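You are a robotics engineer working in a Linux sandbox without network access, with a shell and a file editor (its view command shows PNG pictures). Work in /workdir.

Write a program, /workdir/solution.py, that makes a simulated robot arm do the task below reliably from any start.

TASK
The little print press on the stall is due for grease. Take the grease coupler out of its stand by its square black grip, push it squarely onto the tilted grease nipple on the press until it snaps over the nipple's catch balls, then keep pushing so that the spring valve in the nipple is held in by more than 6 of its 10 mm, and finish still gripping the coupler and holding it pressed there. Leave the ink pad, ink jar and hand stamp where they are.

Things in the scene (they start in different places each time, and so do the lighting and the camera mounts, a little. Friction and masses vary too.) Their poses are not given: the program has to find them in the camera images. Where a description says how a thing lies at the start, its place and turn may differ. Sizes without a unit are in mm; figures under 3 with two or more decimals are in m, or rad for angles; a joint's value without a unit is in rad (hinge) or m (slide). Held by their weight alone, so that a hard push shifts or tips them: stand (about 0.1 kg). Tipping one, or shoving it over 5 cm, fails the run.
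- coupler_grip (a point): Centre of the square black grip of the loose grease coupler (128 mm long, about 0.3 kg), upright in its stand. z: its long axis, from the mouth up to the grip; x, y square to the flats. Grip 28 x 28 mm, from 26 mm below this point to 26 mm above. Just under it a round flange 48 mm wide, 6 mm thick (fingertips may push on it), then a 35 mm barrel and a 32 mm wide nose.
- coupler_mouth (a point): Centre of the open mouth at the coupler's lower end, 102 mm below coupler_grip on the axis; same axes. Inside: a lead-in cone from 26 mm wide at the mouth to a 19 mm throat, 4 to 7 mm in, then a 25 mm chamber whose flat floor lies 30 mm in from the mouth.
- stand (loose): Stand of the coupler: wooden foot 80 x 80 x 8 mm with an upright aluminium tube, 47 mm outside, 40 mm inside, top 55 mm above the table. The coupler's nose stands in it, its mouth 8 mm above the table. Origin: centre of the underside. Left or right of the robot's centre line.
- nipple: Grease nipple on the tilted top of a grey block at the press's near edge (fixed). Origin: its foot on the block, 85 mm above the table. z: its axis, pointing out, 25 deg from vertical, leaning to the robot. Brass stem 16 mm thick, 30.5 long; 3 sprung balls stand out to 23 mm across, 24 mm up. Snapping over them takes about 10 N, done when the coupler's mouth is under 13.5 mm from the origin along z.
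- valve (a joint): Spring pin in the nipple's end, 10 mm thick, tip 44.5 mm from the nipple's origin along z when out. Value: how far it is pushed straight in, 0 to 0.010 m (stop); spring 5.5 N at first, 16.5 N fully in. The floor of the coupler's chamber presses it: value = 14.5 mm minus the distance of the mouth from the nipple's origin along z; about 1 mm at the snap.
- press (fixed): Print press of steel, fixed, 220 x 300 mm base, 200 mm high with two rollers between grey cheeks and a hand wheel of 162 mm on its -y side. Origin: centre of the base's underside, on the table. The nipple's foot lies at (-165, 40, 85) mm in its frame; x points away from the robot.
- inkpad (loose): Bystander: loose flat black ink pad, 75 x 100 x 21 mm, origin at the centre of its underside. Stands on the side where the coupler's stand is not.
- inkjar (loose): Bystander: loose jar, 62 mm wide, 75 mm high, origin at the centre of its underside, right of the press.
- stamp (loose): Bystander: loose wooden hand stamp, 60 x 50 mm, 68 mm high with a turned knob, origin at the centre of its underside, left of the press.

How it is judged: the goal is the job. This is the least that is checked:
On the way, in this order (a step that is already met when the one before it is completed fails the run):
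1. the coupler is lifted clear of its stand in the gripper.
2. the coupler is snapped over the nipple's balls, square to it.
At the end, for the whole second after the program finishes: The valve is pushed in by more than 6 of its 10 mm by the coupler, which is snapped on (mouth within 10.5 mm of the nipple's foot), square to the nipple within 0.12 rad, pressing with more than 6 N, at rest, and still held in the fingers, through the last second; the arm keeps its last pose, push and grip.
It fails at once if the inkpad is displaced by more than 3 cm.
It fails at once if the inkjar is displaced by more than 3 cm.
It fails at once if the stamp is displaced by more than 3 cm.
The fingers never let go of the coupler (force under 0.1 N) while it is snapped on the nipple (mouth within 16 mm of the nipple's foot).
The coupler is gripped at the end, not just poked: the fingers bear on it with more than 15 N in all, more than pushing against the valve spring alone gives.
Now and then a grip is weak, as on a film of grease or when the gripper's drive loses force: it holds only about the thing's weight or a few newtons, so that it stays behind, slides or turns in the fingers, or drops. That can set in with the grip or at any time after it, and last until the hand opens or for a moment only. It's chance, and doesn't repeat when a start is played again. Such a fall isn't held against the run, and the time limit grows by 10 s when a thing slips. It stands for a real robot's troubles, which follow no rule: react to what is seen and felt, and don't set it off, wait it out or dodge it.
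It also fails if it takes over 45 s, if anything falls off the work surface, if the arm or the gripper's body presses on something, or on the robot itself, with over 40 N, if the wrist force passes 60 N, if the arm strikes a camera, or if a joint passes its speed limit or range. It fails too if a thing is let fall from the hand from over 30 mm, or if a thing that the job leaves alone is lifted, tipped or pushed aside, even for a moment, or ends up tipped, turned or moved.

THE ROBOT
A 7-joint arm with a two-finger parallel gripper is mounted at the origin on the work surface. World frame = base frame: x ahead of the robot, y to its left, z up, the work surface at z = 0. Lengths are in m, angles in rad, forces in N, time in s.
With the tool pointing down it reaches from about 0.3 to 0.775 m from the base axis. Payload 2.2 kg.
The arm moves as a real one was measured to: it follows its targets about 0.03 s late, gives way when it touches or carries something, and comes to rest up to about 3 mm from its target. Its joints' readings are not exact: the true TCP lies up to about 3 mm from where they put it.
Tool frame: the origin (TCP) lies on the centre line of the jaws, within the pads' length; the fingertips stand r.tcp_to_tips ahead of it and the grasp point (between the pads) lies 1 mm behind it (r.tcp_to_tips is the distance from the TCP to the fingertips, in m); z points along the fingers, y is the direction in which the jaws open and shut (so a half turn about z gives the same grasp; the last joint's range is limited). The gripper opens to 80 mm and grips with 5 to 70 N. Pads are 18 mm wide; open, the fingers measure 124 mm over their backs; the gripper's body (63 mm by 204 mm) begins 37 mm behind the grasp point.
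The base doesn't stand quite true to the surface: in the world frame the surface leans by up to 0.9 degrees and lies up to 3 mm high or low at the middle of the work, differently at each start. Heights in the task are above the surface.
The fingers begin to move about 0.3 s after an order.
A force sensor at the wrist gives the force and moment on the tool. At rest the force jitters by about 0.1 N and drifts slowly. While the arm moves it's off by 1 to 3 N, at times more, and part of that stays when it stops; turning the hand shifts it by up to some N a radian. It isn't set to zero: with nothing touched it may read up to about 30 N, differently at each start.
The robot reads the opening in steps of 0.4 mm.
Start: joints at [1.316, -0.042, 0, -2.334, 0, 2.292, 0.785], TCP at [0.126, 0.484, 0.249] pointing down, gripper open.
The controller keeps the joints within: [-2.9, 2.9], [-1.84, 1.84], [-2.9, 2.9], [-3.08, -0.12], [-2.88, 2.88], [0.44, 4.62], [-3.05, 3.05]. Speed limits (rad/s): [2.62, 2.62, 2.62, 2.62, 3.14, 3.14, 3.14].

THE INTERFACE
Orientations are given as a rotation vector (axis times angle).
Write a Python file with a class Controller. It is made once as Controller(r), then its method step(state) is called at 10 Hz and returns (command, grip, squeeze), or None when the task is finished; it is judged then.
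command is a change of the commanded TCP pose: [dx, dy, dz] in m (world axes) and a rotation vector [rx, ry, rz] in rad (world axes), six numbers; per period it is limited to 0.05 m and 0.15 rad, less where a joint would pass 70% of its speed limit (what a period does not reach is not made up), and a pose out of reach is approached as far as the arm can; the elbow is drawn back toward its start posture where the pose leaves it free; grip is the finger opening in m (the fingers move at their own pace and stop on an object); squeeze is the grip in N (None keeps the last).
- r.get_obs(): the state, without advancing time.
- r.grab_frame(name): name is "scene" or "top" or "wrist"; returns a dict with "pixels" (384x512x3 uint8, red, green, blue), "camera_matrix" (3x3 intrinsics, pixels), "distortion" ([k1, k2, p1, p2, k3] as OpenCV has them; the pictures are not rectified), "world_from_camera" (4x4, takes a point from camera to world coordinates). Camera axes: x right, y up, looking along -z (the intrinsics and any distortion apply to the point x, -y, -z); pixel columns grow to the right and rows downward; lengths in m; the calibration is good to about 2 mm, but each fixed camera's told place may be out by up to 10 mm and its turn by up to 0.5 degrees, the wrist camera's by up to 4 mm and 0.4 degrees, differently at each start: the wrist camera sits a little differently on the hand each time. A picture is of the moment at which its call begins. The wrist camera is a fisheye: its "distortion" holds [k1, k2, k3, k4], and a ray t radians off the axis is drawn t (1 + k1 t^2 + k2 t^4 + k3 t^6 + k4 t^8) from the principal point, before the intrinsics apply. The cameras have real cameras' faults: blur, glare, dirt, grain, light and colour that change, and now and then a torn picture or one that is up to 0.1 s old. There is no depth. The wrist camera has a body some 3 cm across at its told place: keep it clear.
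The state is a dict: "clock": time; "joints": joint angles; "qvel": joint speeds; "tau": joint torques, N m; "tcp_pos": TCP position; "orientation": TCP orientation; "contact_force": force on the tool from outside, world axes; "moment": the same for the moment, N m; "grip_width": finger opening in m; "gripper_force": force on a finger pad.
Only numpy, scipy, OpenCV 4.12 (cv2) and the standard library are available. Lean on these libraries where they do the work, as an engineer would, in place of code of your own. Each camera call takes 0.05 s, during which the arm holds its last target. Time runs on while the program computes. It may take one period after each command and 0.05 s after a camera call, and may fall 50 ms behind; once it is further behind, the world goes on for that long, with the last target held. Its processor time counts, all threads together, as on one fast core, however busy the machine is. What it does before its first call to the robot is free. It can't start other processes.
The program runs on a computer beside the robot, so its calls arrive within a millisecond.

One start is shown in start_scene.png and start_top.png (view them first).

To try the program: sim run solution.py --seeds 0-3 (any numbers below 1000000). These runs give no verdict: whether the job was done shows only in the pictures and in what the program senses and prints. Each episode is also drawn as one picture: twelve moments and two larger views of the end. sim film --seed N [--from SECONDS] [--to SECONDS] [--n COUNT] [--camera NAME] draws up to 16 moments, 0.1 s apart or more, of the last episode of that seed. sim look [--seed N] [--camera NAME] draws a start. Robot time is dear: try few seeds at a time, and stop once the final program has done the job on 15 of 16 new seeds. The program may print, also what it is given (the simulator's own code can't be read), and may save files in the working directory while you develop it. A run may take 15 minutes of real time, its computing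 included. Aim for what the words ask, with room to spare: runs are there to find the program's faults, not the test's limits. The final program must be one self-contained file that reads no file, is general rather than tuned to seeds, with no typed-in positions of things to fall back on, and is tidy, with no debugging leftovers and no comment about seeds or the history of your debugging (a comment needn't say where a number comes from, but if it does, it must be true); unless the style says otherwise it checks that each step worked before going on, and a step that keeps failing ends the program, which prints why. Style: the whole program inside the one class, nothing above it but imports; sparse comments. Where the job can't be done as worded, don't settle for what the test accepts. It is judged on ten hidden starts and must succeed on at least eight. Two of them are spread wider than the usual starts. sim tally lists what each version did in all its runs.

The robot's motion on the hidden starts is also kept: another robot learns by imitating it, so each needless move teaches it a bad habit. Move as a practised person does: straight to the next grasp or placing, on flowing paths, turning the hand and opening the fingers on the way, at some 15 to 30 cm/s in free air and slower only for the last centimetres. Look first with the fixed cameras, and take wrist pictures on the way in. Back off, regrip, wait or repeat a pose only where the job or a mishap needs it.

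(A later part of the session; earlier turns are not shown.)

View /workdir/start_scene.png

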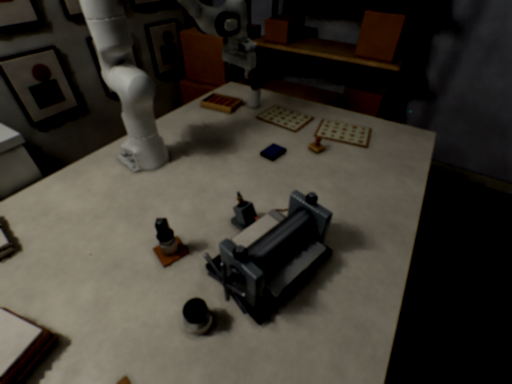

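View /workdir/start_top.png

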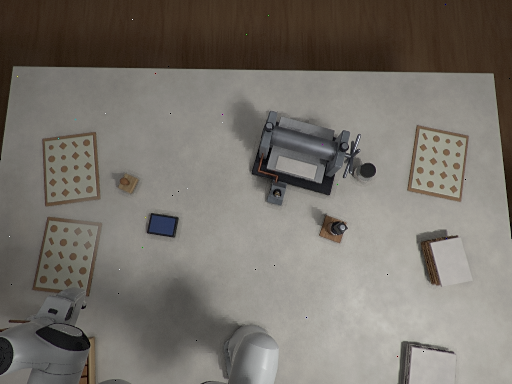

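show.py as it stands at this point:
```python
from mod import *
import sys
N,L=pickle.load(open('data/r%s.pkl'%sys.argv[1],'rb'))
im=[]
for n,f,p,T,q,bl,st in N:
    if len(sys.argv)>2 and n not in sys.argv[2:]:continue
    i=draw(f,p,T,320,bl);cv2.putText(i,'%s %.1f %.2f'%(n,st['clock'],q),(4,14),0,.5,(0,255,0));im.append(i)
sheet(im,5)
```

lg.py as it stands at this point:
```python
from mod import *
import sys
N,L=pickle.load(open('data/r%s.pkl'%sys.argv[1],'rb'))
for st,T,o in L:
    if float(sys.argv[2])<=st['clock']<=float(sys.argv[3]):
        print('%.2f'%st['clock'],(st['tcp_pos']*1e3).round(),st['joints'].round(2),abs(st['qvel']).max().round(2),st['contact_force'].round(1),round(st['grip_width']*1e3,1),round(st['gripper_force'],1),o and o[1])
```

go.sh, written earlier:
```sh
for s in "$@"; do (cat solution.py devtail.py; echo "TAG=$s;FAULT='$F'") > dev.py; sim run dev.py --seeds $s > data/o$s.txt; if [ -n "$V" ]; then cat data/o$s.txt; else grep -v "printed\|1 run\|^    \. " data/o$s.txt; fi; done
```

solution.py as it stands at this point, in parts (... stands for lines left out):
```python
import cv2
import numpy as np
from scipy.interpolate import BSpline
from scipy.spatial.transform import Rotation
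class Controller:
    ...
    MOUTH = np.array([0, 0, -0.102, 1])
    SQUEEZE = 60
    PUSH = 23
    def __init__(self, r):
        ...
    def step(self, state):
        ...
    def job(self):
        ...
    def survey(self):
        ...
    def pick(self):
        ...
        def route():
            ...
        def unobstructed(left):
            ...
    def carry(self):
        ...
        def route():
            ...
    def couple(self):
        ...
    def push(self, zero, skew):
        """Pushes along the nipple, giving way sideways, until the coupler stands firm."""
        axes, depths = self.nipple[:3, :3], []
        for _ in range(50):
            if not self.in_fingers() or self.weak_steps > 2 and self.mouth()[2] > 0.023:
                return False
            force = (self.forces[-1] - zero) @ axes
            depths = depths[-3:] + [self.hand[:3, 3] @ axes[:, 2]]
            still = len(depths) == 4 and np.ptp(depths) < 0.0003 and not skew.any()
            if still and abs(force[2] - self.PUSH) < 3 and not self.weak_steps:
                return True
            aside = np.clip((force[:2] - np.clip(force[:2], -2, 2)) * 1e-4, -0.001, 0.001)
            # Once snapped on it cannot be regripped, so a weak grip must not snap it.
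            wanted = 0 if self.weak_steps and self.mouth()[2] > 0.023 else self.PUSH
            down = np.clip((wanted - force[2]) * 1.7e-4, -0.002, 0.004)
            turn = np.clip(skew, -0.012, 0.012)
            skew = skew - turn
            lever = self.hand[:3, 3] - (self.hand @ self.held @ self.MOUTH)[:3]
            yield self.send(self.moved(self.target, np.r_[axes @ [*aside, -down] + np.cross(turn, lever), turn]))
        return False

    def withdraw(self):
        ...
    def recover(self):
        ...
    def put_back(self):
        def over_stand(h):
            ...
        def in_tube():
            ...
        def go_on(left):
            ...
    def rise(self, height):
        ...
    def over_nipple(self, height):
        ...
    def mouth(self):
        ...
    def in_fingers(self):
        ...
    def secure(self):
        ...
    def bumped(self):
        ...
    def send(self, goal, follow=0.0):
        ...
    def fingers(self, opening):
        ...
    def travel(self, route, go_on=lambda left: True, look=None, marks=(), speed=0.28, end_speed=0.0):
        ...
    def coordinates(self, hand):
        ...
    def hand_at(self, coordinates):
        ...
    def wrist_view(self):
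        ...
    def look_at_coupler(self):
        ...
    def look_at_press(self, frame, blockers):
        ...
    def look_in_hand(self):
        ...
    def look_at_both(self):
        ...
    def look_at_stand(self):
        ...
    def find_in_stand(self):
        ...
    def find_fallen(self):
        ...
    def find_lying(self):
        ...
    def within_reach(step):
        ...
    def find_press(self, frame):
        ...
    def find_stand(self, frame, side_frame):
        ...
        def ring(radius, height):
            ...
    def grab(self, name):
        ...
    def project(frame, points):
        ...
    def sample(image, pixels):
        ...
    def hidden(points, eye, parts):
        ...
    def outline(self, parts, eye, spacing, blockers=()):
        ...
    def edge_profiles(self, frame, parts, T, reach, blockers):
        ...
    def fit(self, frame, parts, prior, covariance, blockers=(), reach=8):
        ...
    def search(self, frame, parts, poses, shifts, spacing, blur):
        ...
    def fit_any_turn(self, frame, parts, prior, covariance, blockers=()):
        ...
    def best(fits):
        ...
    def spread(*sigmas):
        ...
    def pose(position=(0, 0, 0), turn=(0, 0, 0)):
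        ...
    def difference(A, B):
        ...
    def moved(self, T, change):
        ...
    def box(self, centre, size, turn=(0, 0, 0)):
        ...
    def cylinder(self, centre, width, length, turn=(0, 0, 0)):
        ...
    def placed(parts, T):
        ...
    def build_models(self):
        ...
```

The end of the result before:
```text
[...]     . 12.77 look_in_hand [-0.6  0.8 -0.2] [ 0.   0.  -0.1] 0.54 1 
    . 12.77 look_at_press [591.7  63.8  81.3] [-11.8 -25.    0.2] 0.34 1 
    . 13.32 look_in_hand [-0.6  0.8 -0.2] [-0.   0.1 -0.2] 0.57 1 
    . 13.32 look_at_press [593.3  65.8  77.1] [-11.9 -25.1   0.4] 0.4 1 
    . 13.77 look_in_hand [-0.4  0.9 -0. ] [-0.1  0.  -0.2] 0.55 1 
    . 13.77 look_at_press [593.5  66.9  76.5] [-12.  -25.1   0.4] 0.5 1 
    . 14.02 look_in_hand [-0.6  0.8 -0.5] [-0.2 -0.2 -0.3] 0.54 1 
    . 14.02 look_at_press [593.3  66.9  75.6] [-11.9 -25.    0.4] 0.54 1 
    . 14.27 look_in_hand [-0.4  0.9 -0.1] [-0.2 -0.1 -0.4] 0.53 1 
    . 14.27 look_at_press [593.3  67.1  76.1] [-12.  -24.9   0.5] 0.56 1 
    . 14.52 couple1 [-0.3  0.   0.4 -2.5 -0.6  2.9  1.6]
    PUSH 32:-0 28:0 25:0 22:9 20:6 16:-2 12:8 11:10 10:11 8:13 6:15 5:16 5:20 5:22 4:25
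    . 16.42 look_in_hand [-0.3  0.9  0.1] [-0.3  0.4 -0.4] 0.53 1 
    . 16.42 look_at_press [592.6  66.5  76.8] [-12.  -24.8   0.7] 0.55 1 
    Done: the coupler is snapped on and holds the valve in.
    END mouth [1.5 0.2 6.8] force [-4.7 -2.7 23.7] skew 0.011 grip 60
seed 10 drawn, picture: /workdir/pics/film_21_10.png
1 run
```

```bash
cd /workdir; python3 - <<'E'
s=open('solution.py').read()
s=s.replace("axes, depths = self.nipple[:3, :3], []","axes, depths, at_stop = self.nipple[:3, :3], [], False")
s=s.replace("abs(force[2] - self.PUSH) < 3 and","abs(force[2] - self.PUSH) < 3.5 and")
s=s.replace("            down = np.clip((wanted - force[2]) * 1.7e-4, -0.002, 0.004)","            at_stop = force[2] > (14 if at_stop else 19)\n            down = np.clip((wanted - force[2]) * (4e-5 if at_stop else 1.6e-4), -0.002, 0.004)")
open('solution.py','w').write(s)
E
bash go.sh 2; F=miss:couple1:1 bash go.sh 11; V=1 F=drop:carry1:9 bash go.sh 12; python3 show.py 12
```

View /workdir/pics/a.png

```text
seed 2: ran (11.64 s, 0.29 s of it while the program computed)
  peaks (forces smoothed over 0.04 s; joint_speed as a share of its limit): {'wrist_N': 29.79, 'joint_speed': 0.31}
    PUSH 30:1 27:1 24:5 22:9 20:4 16:-2 12:8 10:11 9:12 7:14 6:16 5:17 4:35 4:31
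    Done: the coupler is snapped on and holds the valve in.
    END mouth [ 1.4 -1.3  9.1] force [-4.3  0.3 21.9] skew 0.014 grip 60
seed 2 drawn, picture: /workdir/pics/film_22_2.png
seed 11: ran (13.43 s, 0.33 s of it while the program computed)
  peaks (forces smoothed over 0.04 s; joint_speed as a share of its limit): {'wrist_N': 19.87, 'joint_speed': 0.32}
    Trouble: the fingers did not close firmly on the grip
    PUSH 34:1 31:1 28:8 27:10 26:17 25:5 21:7 16:-3 13:8 12:10 10:11 8:13 7:15 6:16 5:16 4:23 5:20 5:21
    Done: the coupler is snapped on and holds the valve in.
    END mouth [2.1 2.1 7.9] force [-2.9 -4.5 21.5] skew 0.022 grip 59
seed 11 drawn, picture: /workdir/pics/film_23_11.png
seed 12: ran (19.17 s, 1.12 s of it while the program computed)
  peaks (forces smoothed over 0.04 s; joint_speed as a share of its limit): {'wrist_N': 18.07, 'joint_speed': 0.77}
  printed:
    . 0.0 find_press [551.   80.9  83.8] [-11.2 -25.3   0. ] 0.6 2 
    . 0.0 find_stand [ 429.  -281.9  109.9] [-10.6   0.   -0. ] 0.61 14 0.59
    . 0.0 pick1 [ 1.3 -0.   0.  -2.3  0.   2.3  0.8]
    . 3.88 look_at_coupler [ 429.6 -289.9  109.4] [-29.1   0.   -0. ] 0.39 3 
    . 4.12 look_at_coupler [ 430.5 -288.7  108.9] [-32.2   0.   -0. ] 0.44 3 
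    . 4.47 look_at_coupler [ 429.1 -288.3  109.1] [-27.3  -0.   -0. ] 0.49 3 
    . 5.72 look_at_press [554.8  79.   87.5] [-11.  -25.6   0. ] 0.58 1 
    . 5.72 carry1 [-0.3  0.3 -0.3 -2.3  0.2  2.6  0.5]
    . 6.88 look_in_hand [-0.2 -0.4  5.6] [ 0.1 -0.7 -0. ] 0.52 1 
    . 6.88 look_at_press [554.3  80.4  85.2] [-11.2 -25.7  -0.2] 0.4 1 
    Trouble: the coupler slipped on the way
    . 7.22 recover1 [-0.2 -0.3  0.  -2.6 -0.1  2.6  1. ]
    . 7.22 look_in_hand [-0.2 -0.4  5.6] [ 0.1 -0.7 -0. ] 0.16 16 
    . 7.48 look_in_hand [-0.2 -0.4  5.6] [ 0.1 -0.7 -0. ] 0.16 16 
    . 8.05 find_in_stand [ 432.1 -291.7  114.5] [-24.7  -0.1   0.5] 0.2 4 [np.float64(0.2), np.float64(0.19), np.float64(0.2), np.float64(0.06)]
    . 8.05 find_lying [493.4   4.1  27.9] [-98.2 -83.5   0.5] 0.6 4 
    . 8.59 find_lying [498.9   3.7  27.7] [-98.6 -83.5  -0.2] 0.58 4 
    . 8.59 pick2 [-0.2 -0.3  0.  -2.7 -0.1  2.6  1. ]
    . 10.68 look_at_coupler [494.9   6.7  27.8] [-97.5 -83.5  -0.3] 0.51 1 
    . 10.93 look_at_coupler [494.    6.   27.5] [-97.  -83.5  -0.5] 0.41 1 
    . 11.18 look_at_coupler [494.6   5.6  26.8] [-98.  -83.5  -0.4] 0.44 1 
    . 12.32 look_at_press [554.5  77.9  84.3] [-11.3 -25.5   0.2] 0.46 1 
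    . 12.32 carry2 [ 0.6  0.6 -0.5 -2.3 -0.4  2.6  3. ]
    . 13.88 look_in_hand [-2.7 -1.9 -6.4] [  0.1 -54.2  -0.2] 0.4 1 
    . 13.88 look_at_press [553.7  83.3  83.7] [-10.6 -25.4  -0. ] 0.32 1 
    . 14.43 look_in_hand [-2.9 -1.7 -6.8] [  0.2 -54.4  -0.5] 0.44 1 
    . 14.43 look_at_press [551.8  78.1  83.1] [-10.6 -25.6  -0.1] 0.27 1 
    . 14.97 look_in_hand [-2.8 -1.4 -6.4] [  0.4 -54.5  -0.8] 0.46 1 
    . 14.97 look_at_press [553.6  76.9  82.4] [-10.6 -25.7   0. ] 0.37 1 
    . 15.22 look_in_hand [-2.6 -1.2 -5.9] [  0.5 -54.6  -1. ] 0.46 1 
    . 15.22 look_at_press [554.1  76.2  83. ] [-10.8 -25.8  -0.4] 0.51 1 
    . 15.38 look_in_hand [-2.7 -1.1 -6. ] [  0.7 -54.7  -1.3] 0.45 1 
    . 15.38 look_at_press [554.2  76.1  82.6] [-10.8 -25.8  -0.4] 0.49 1 
    . 15.62 couple1 [ 0.4  0.3 -0.3 -1.9  0.2  1.7  1. ]
    PUSH 34:-1 29:-1 25:-0 23:6 23:8 22:8 17:2 12:7 12:9 11:9 9:11 8:12 7:13 6:14 5:16 5:17 5:20 5:20
    . 17.82 look_in_hand [-2.8 -1.1 -5.9] [  0.8 -53.8  -1.4] 0.47 1 
    . 17.82 look_at_press [554.5  76.2  83.6] [-10.8 -25.8  -0.3] 0.47 1 
    Done: the coupler is snapped on and holds the valve in.
    END mouth [-2.4  0.   6.9] force [ 0.1 -1.6 20.1] skew 0.029 grip 57
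seed 12 drawn, picture: /workdir/pics/film_24_12.png
1 run
```

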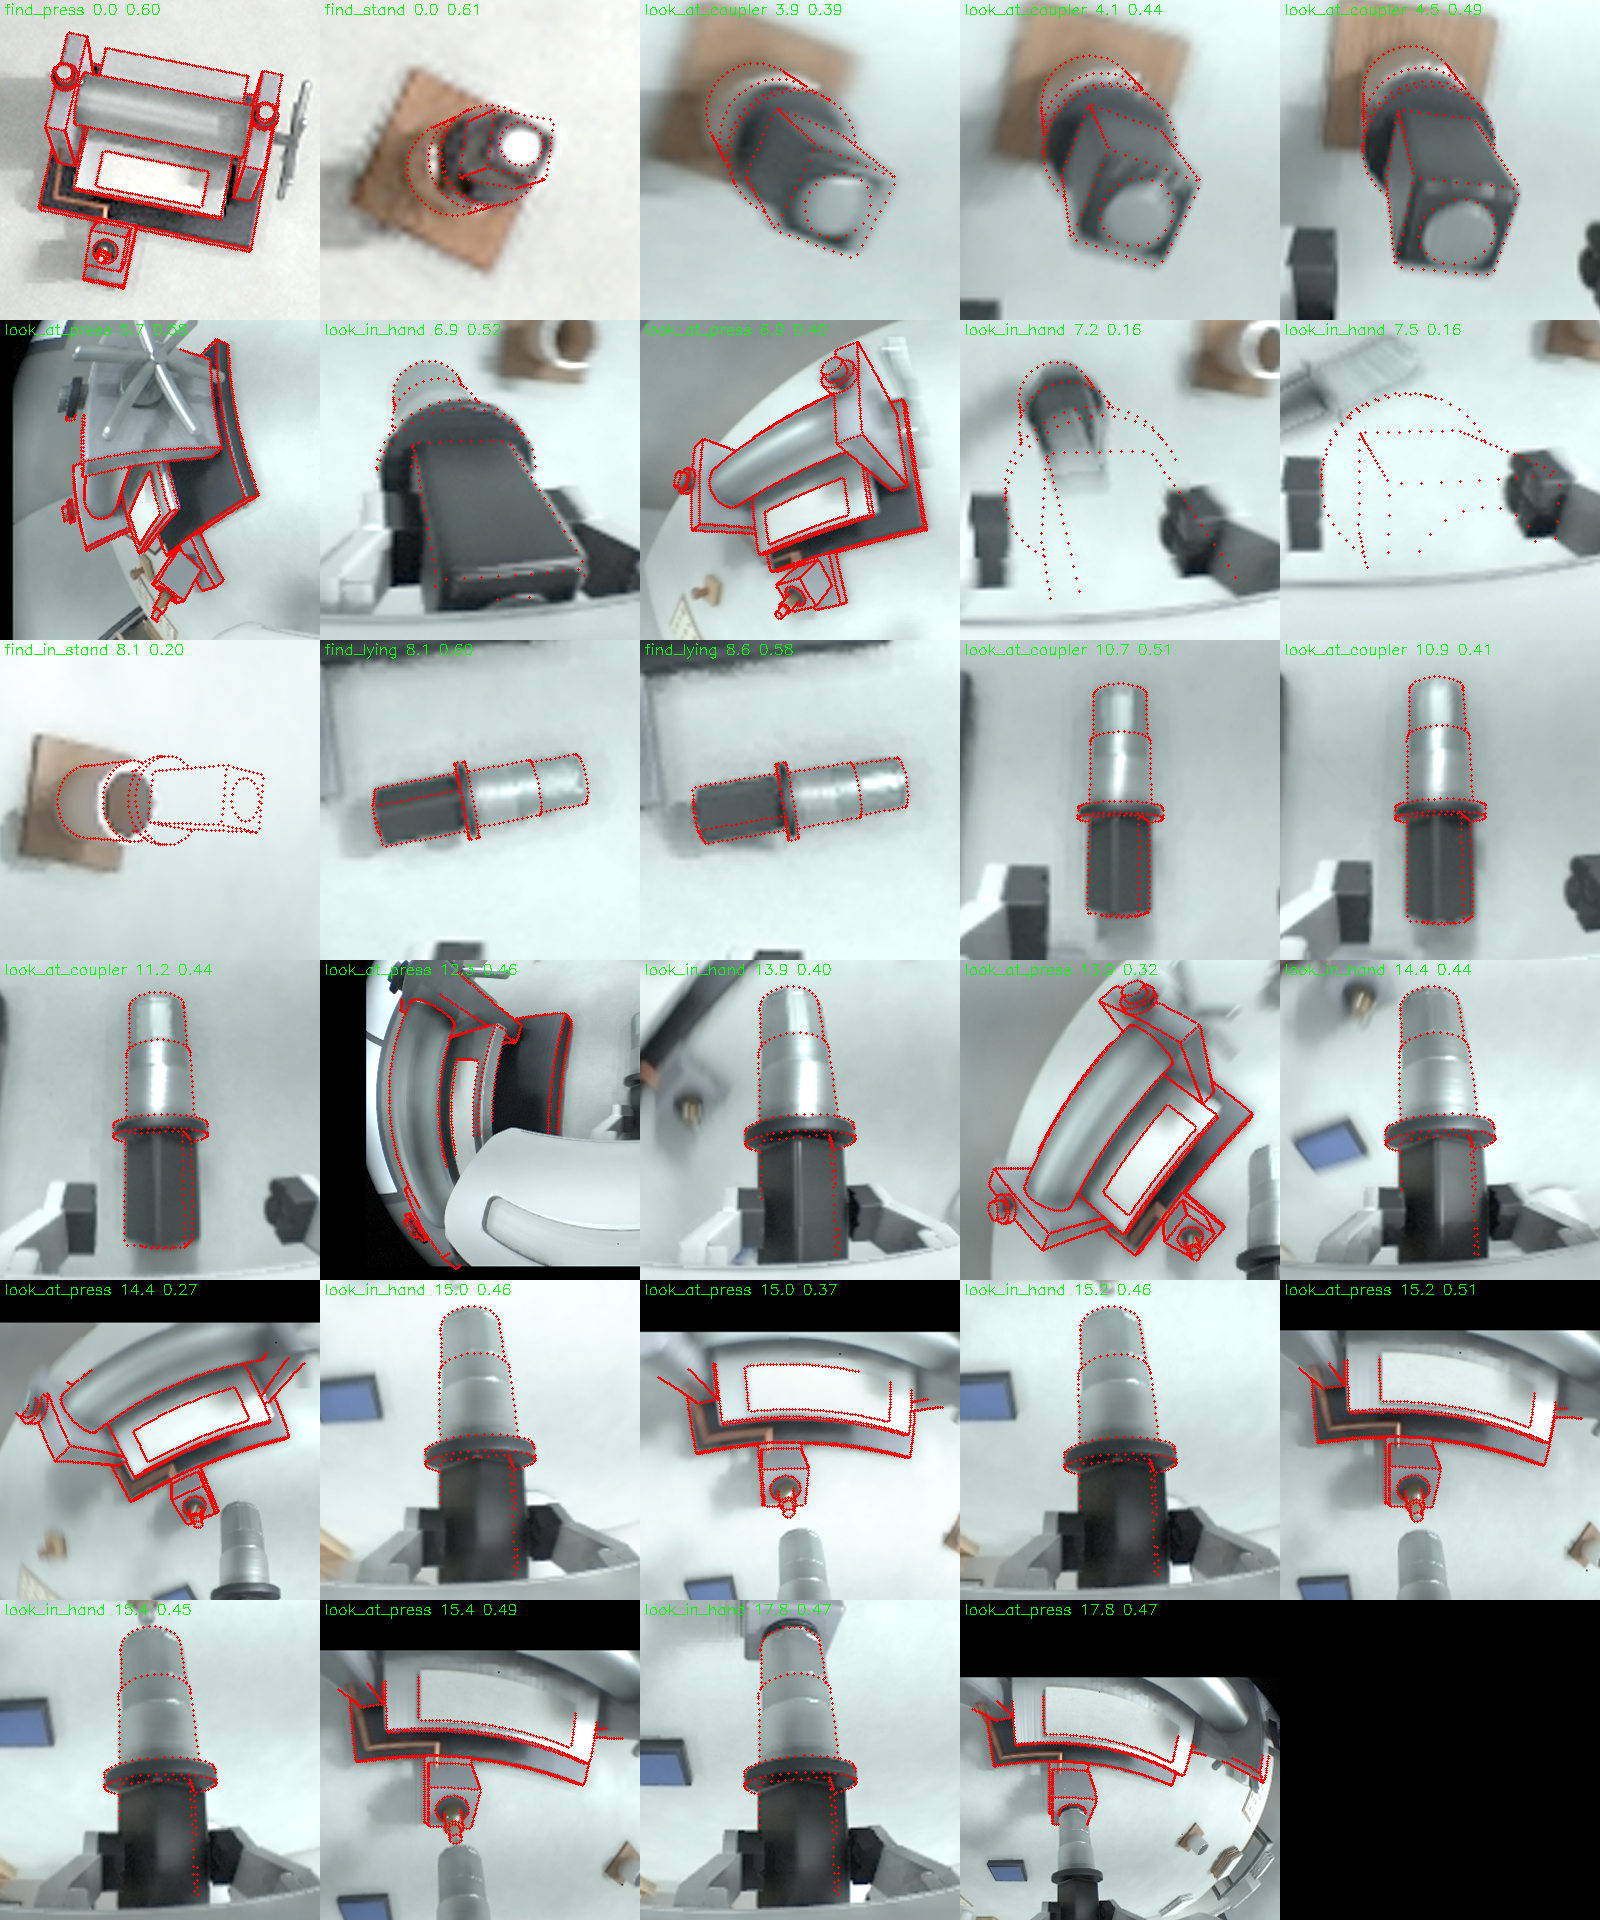

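```bash
cd /workdir; head -22 data/o11.txt; python3 lg.py 11 1.5 9 | cut -c1-25,60-200 | awk 'NR>8' | head -50; python3 show.py 11 find_stand look_at_coupler find_in_stand
```

View /workdir/pics/a.png

```text
seed 11: ran (13.43 s, 0.33 s of it while the program computed)
  peaks (forces smoothed over 0.04 s; joint_speed as a share of its limit): {'wrist_N': 19.87, 'joint_speed': 0.32}
  printed:
    . 0.0 find_press [544.6  -5.   81.6] [-16.  -24.9  -0. ] 0.56 2 
    . 0.0 find_stand [381.2 210.8 109.8] [30.8  0.   0. ] 0.59 14 0.61
    . 0.0 pick1 [ 1.3 -0.   0.  -2.3  0.   2.3  0.8]
    . 1.98 look_at_coupler [383.3 213.8 110.3] [ 8.7  0.  -0. ] 0.12 3 
    . 2.33 look_at_coupler [388.1 207.2 109.2] [62.2  0.1  0. ] 0.37 3 
    . 2.58 look_at_coupler [388.1 206.2 105.9] [76.3  0.   0.1] 0.41 3 
    Trouble: the fingers did not close firmly on the grip
    . 3.83 recover1 [ 0.7  0.1 -0.2 -2.6  0.1  2.7  0.3]
    . 5.53 find_in_stand [391.2 208.8 108. ] [59.5  0.6 -1. ] 0.45 4 [np.float64(0.4), np.float64(0.34), np.float64(0.41), np.float64(0.45)]
    . 5.53 pick2 [ 0.6 -0.  -0.1 -2.6 -0.   2.5  0.4]
    . 5.53 look_at_coupler [391.7 208.8 104. ] [53.9  0.7 -1. ] 0.47 3 
    . 5.93 look_at_coupler [391.1 207.4 102.2] [53.7  0.7 -1. ] 0.45 3 
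    . 7.18 look_at_press [556.7 -10.1  80.4] [-16.1 -25.2   0.1] 0.6 1 
    . 7.18 carry1 [ 0.6  0.1 -0.1 -2.6 -0.   2.7  0.4]
    . 8.13 look_in_hand [-0.8 -1.9  0.5] [-0.1 -0.4  0.2] 0.5 1 
    . 8.13 look_at_press [557.5  -7.4  78.7] [-15.8 -25.4   0.1] 0.37 1 
    . 8.68 look_in_hand [-0.5 -1.8  2.4] [-0.2 -0.5  0.4] 0.58 1 
    . 8.68 look_at_press [552.4  -6.3  77.8] [-15.5 -25.4   0.2] 0.37 1 
    . 9.13 look_in_hand [-0.5 -1.9  1.9] [-0.3 -0.6  0.6] 0.54 1 
2.48 [380. 214. 160.] [ 0 0.77] 0.15 [-3.9  2.9 -1.6] 60.0 0.0 0.06
2.58 [382. 212. 153.] [ 0 0.72] 0.78 [-4.6  3.  -1.1] 60.0 0.0 0.06
2.73 [387. 207. 139.] [ 0 0.64] 0.61 [-3.6  2.  -2.9] 60.0 0.0 0.06
2.83 [387. 208. 131.] [ 0 0.58] 0.61 [-3.8  2.2 -1.7] 60.0 0.0 0.06
2.93 [387. 207. 122.] [ 0 0.52] 0.58 [-4.2  2.1 -2.1] 60.0 0.0 0.06
3.03 [388. 206. 115.] [ 0 0.47] 0.54 [-3.4  2.  -2.8] 60.0 0.0 0.06
3.13 [388. 206. 112.] [ 0 0.41] 0.51 [-4.   2.3 -2.5] 60.0 0.0 0
3.23 [388. 207. 109.] [ 0 0.36] 0.49 [-3.7  1.8 -2.6] 60.0 0.0 0
3.33 [388. 206. 106.] [ 0 0.32] 0.47 [-3.4  2.3 -3.3] 60.0 0.0 0
3.43 [389. 206. 105.] [ 0 0.3 ] 0.08 [-3.4  2.2 -2.6] 60.0 0.0 0
3.53 [389. 206. 106.] [ 0 0.3 ] 0.07 [-3.6  2.2 -2.6] 53.7 0.0 0
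3.63 [389. 207. 105.] [ 0 0.3 ] 0.06 [-4.1  2.6 -2.8] 44.2 0.0 0
3.73 [389. 207. 105.] [ 0 0.3 ] 0.07 [-3.7  2.1 -2.8] 34.8 39.8 0
3.83 [389. 207. 105.] [ 0 0.3 ] 0.06 [-3.7  2.5 -2.5] 34.0 53.4 0.06
3.93 [389. 207. 105.] [ 0 0.31] 0.06 [-3.7  2.6 -4.6] 27.7 51.5 0.06
4.03 [389. 207. 105.] [ 0 0.31] 0.06 [-3.9  2.5 -3.4] 27.7 47.2 0.06
4.13 [389. 207. 105.] [ 0 0.31] 0.06 [-4.   2.1 -2.6] 27.7 47.2 0.06
4.23 [389. 207. 105.] [ 0 0.31] 0.05 [-3.7  2.5 -2.6] 34.0 0.0 0.06
4.33 [389. 207. 105.] [ 0 0.31] 0.05 [-3.8  2.2 -2.6] 43.5 0.0 0.06
4.43 [389. 207. 105.] [ 0 0.31] 0.05 [-3.7  2.5 -2.6] 53.3 0.0 0.06
4.53 [389. 207. 105.] [ 0 0.31] 0.05 [-3.9  2.5 -2.5] 59.3 0.0 0.06
4.63 [389. 207. 107.] [ 0 0.32] 0.13 [-4.2  2.4 -3.4] 60.0 0.0 0.06
4.73 [390. 207. 117.] [ 0 0.33] 0.42 [-4.5  2.6 -4.2] 60.0 0.0 0.06
4.83 [390. 207. 133.] [ 0 0.34] 0.45 [-4.   2.6 -2.3] 60.0 0.0 0.06
4.93 [389. 207. 144.] [ 0 0.34] 0.24 [-3.8  2.1 -1.6] 60.0 0.0 0.06
5.03 [388. 206. 149.] [ 0 0.35] 0.1 [-3.7  2.  -2.6] 60.0 0.0 0.06
5.13 [388. 206. 153.] [ 0 0.35] 0.14 [-4.3  2.7 -3. ] 60.0 0.0 0.06
5.23 [388. 206. 159.] [ 0 0.35] 0.2 [-3.9  2.6 -2.8] 60.0 0.0 0.06
5.33 [388. 206. 165.] [ 0 0.35] 0.15 [-4.1  2.3 -2.7] 60.0 0.0 0.06
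5.43 [388. 206. 169.] [ 0 0.35] 0.08 [-4.1  2.2 -2.4] 60.0 0.0 0.06
5.53 [388. 206. 170.] [ 0 0.36] 0.04 [-4.   2.4 -2.2] 60.0 0.0 0.06
5.73 [387. 206. 169.] [ 0 0.34] 0.17 [-4.5  1.8 -2.1] 60.0 0.0 0.06
5.83 [388. 207. 160.] [ 0 0.34] 0.4 [-4.   1.9 -1.1] 60.0 0.0 0.06
5.93 [389. 207. 144.] [ 0 0.35] 0.49 [-3.5  2.4 -2.9] 60.0 0.0 0.06
6.08 [391. 208. 132.] [ 0 0.35] 0.08 [-4.1  2.5 -2.2] 60.0 0.0 0.06
6.18 [391. 208. 129.] [ 0 0.36] 0.19 [-4.1  2.5 -1.6] 60.0 0.0 0.06
6.28 [391. 207. 119.] [ 0 0.37] 0.29 [-3.9  2.2 -3. ] 60.0 0.0 0.06
6.38 [391. 207. 111.] [ 0 0.37] 0.19 [-4.2  2.2 -3.5] 60.0 0.0 0.06
6.48 [391. 207. 107.] [ 0 0.37] 0.07 [-4.2  2.7 -3.1] 60.0 0.0 0
6.58 [391. 207. 105.] [ 0 0.37] 0.07 [-4.2  2.5 -2.3] 60.0 0.0 0
6.68 [391. 207. 102.] [ 0 0.37] 0.06 [-4.   2.6 -3. ] 60.0 0.0 0
6.78 [391. 207. 102.] [ 0 0.37] 0.02 [-4.2  2.5 -2.7] 60.0 0.0 0
6.88 [391. 207. 102.] [ 0 0.37] 0.02 [-4.1  2.3 -2.4] 53.7 0.0 0
6.98 [391. 207. 102.] [ 0 0.37] 0.02 [-3.6  2.5 -2.8] 44.2 0.0 0
7.08 [391. 207. 102.] [ 0 0.37] 0.02 [-4.   2.6 -2.7] 34.4 0.0 0
7.18 [391. 208. 102.] [ 0 0.37] 0.01 [-4.2  2.4 -3.3] 27.7 59.4 0
7.33 [391. 208. 103.] [ 0 0.37] 0.08 [-4.3  2.3 -7.2] 27.7 59.4 0
7.43 [392. 208. 111.] [ 0 0.37] 0.39 [-4.5  2.3 -8.3] 27.7 59.4 0
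7.53 [392. 208. 130.] [ 0 0.37] 0.65 [-4.1  2.7 -7.4] 27.7 59.4 0
7.63 [392. 208. 156.] [ 0 0.37] 0.77 [-4.5  3.  -5.8] 27.7 59.4 0
```

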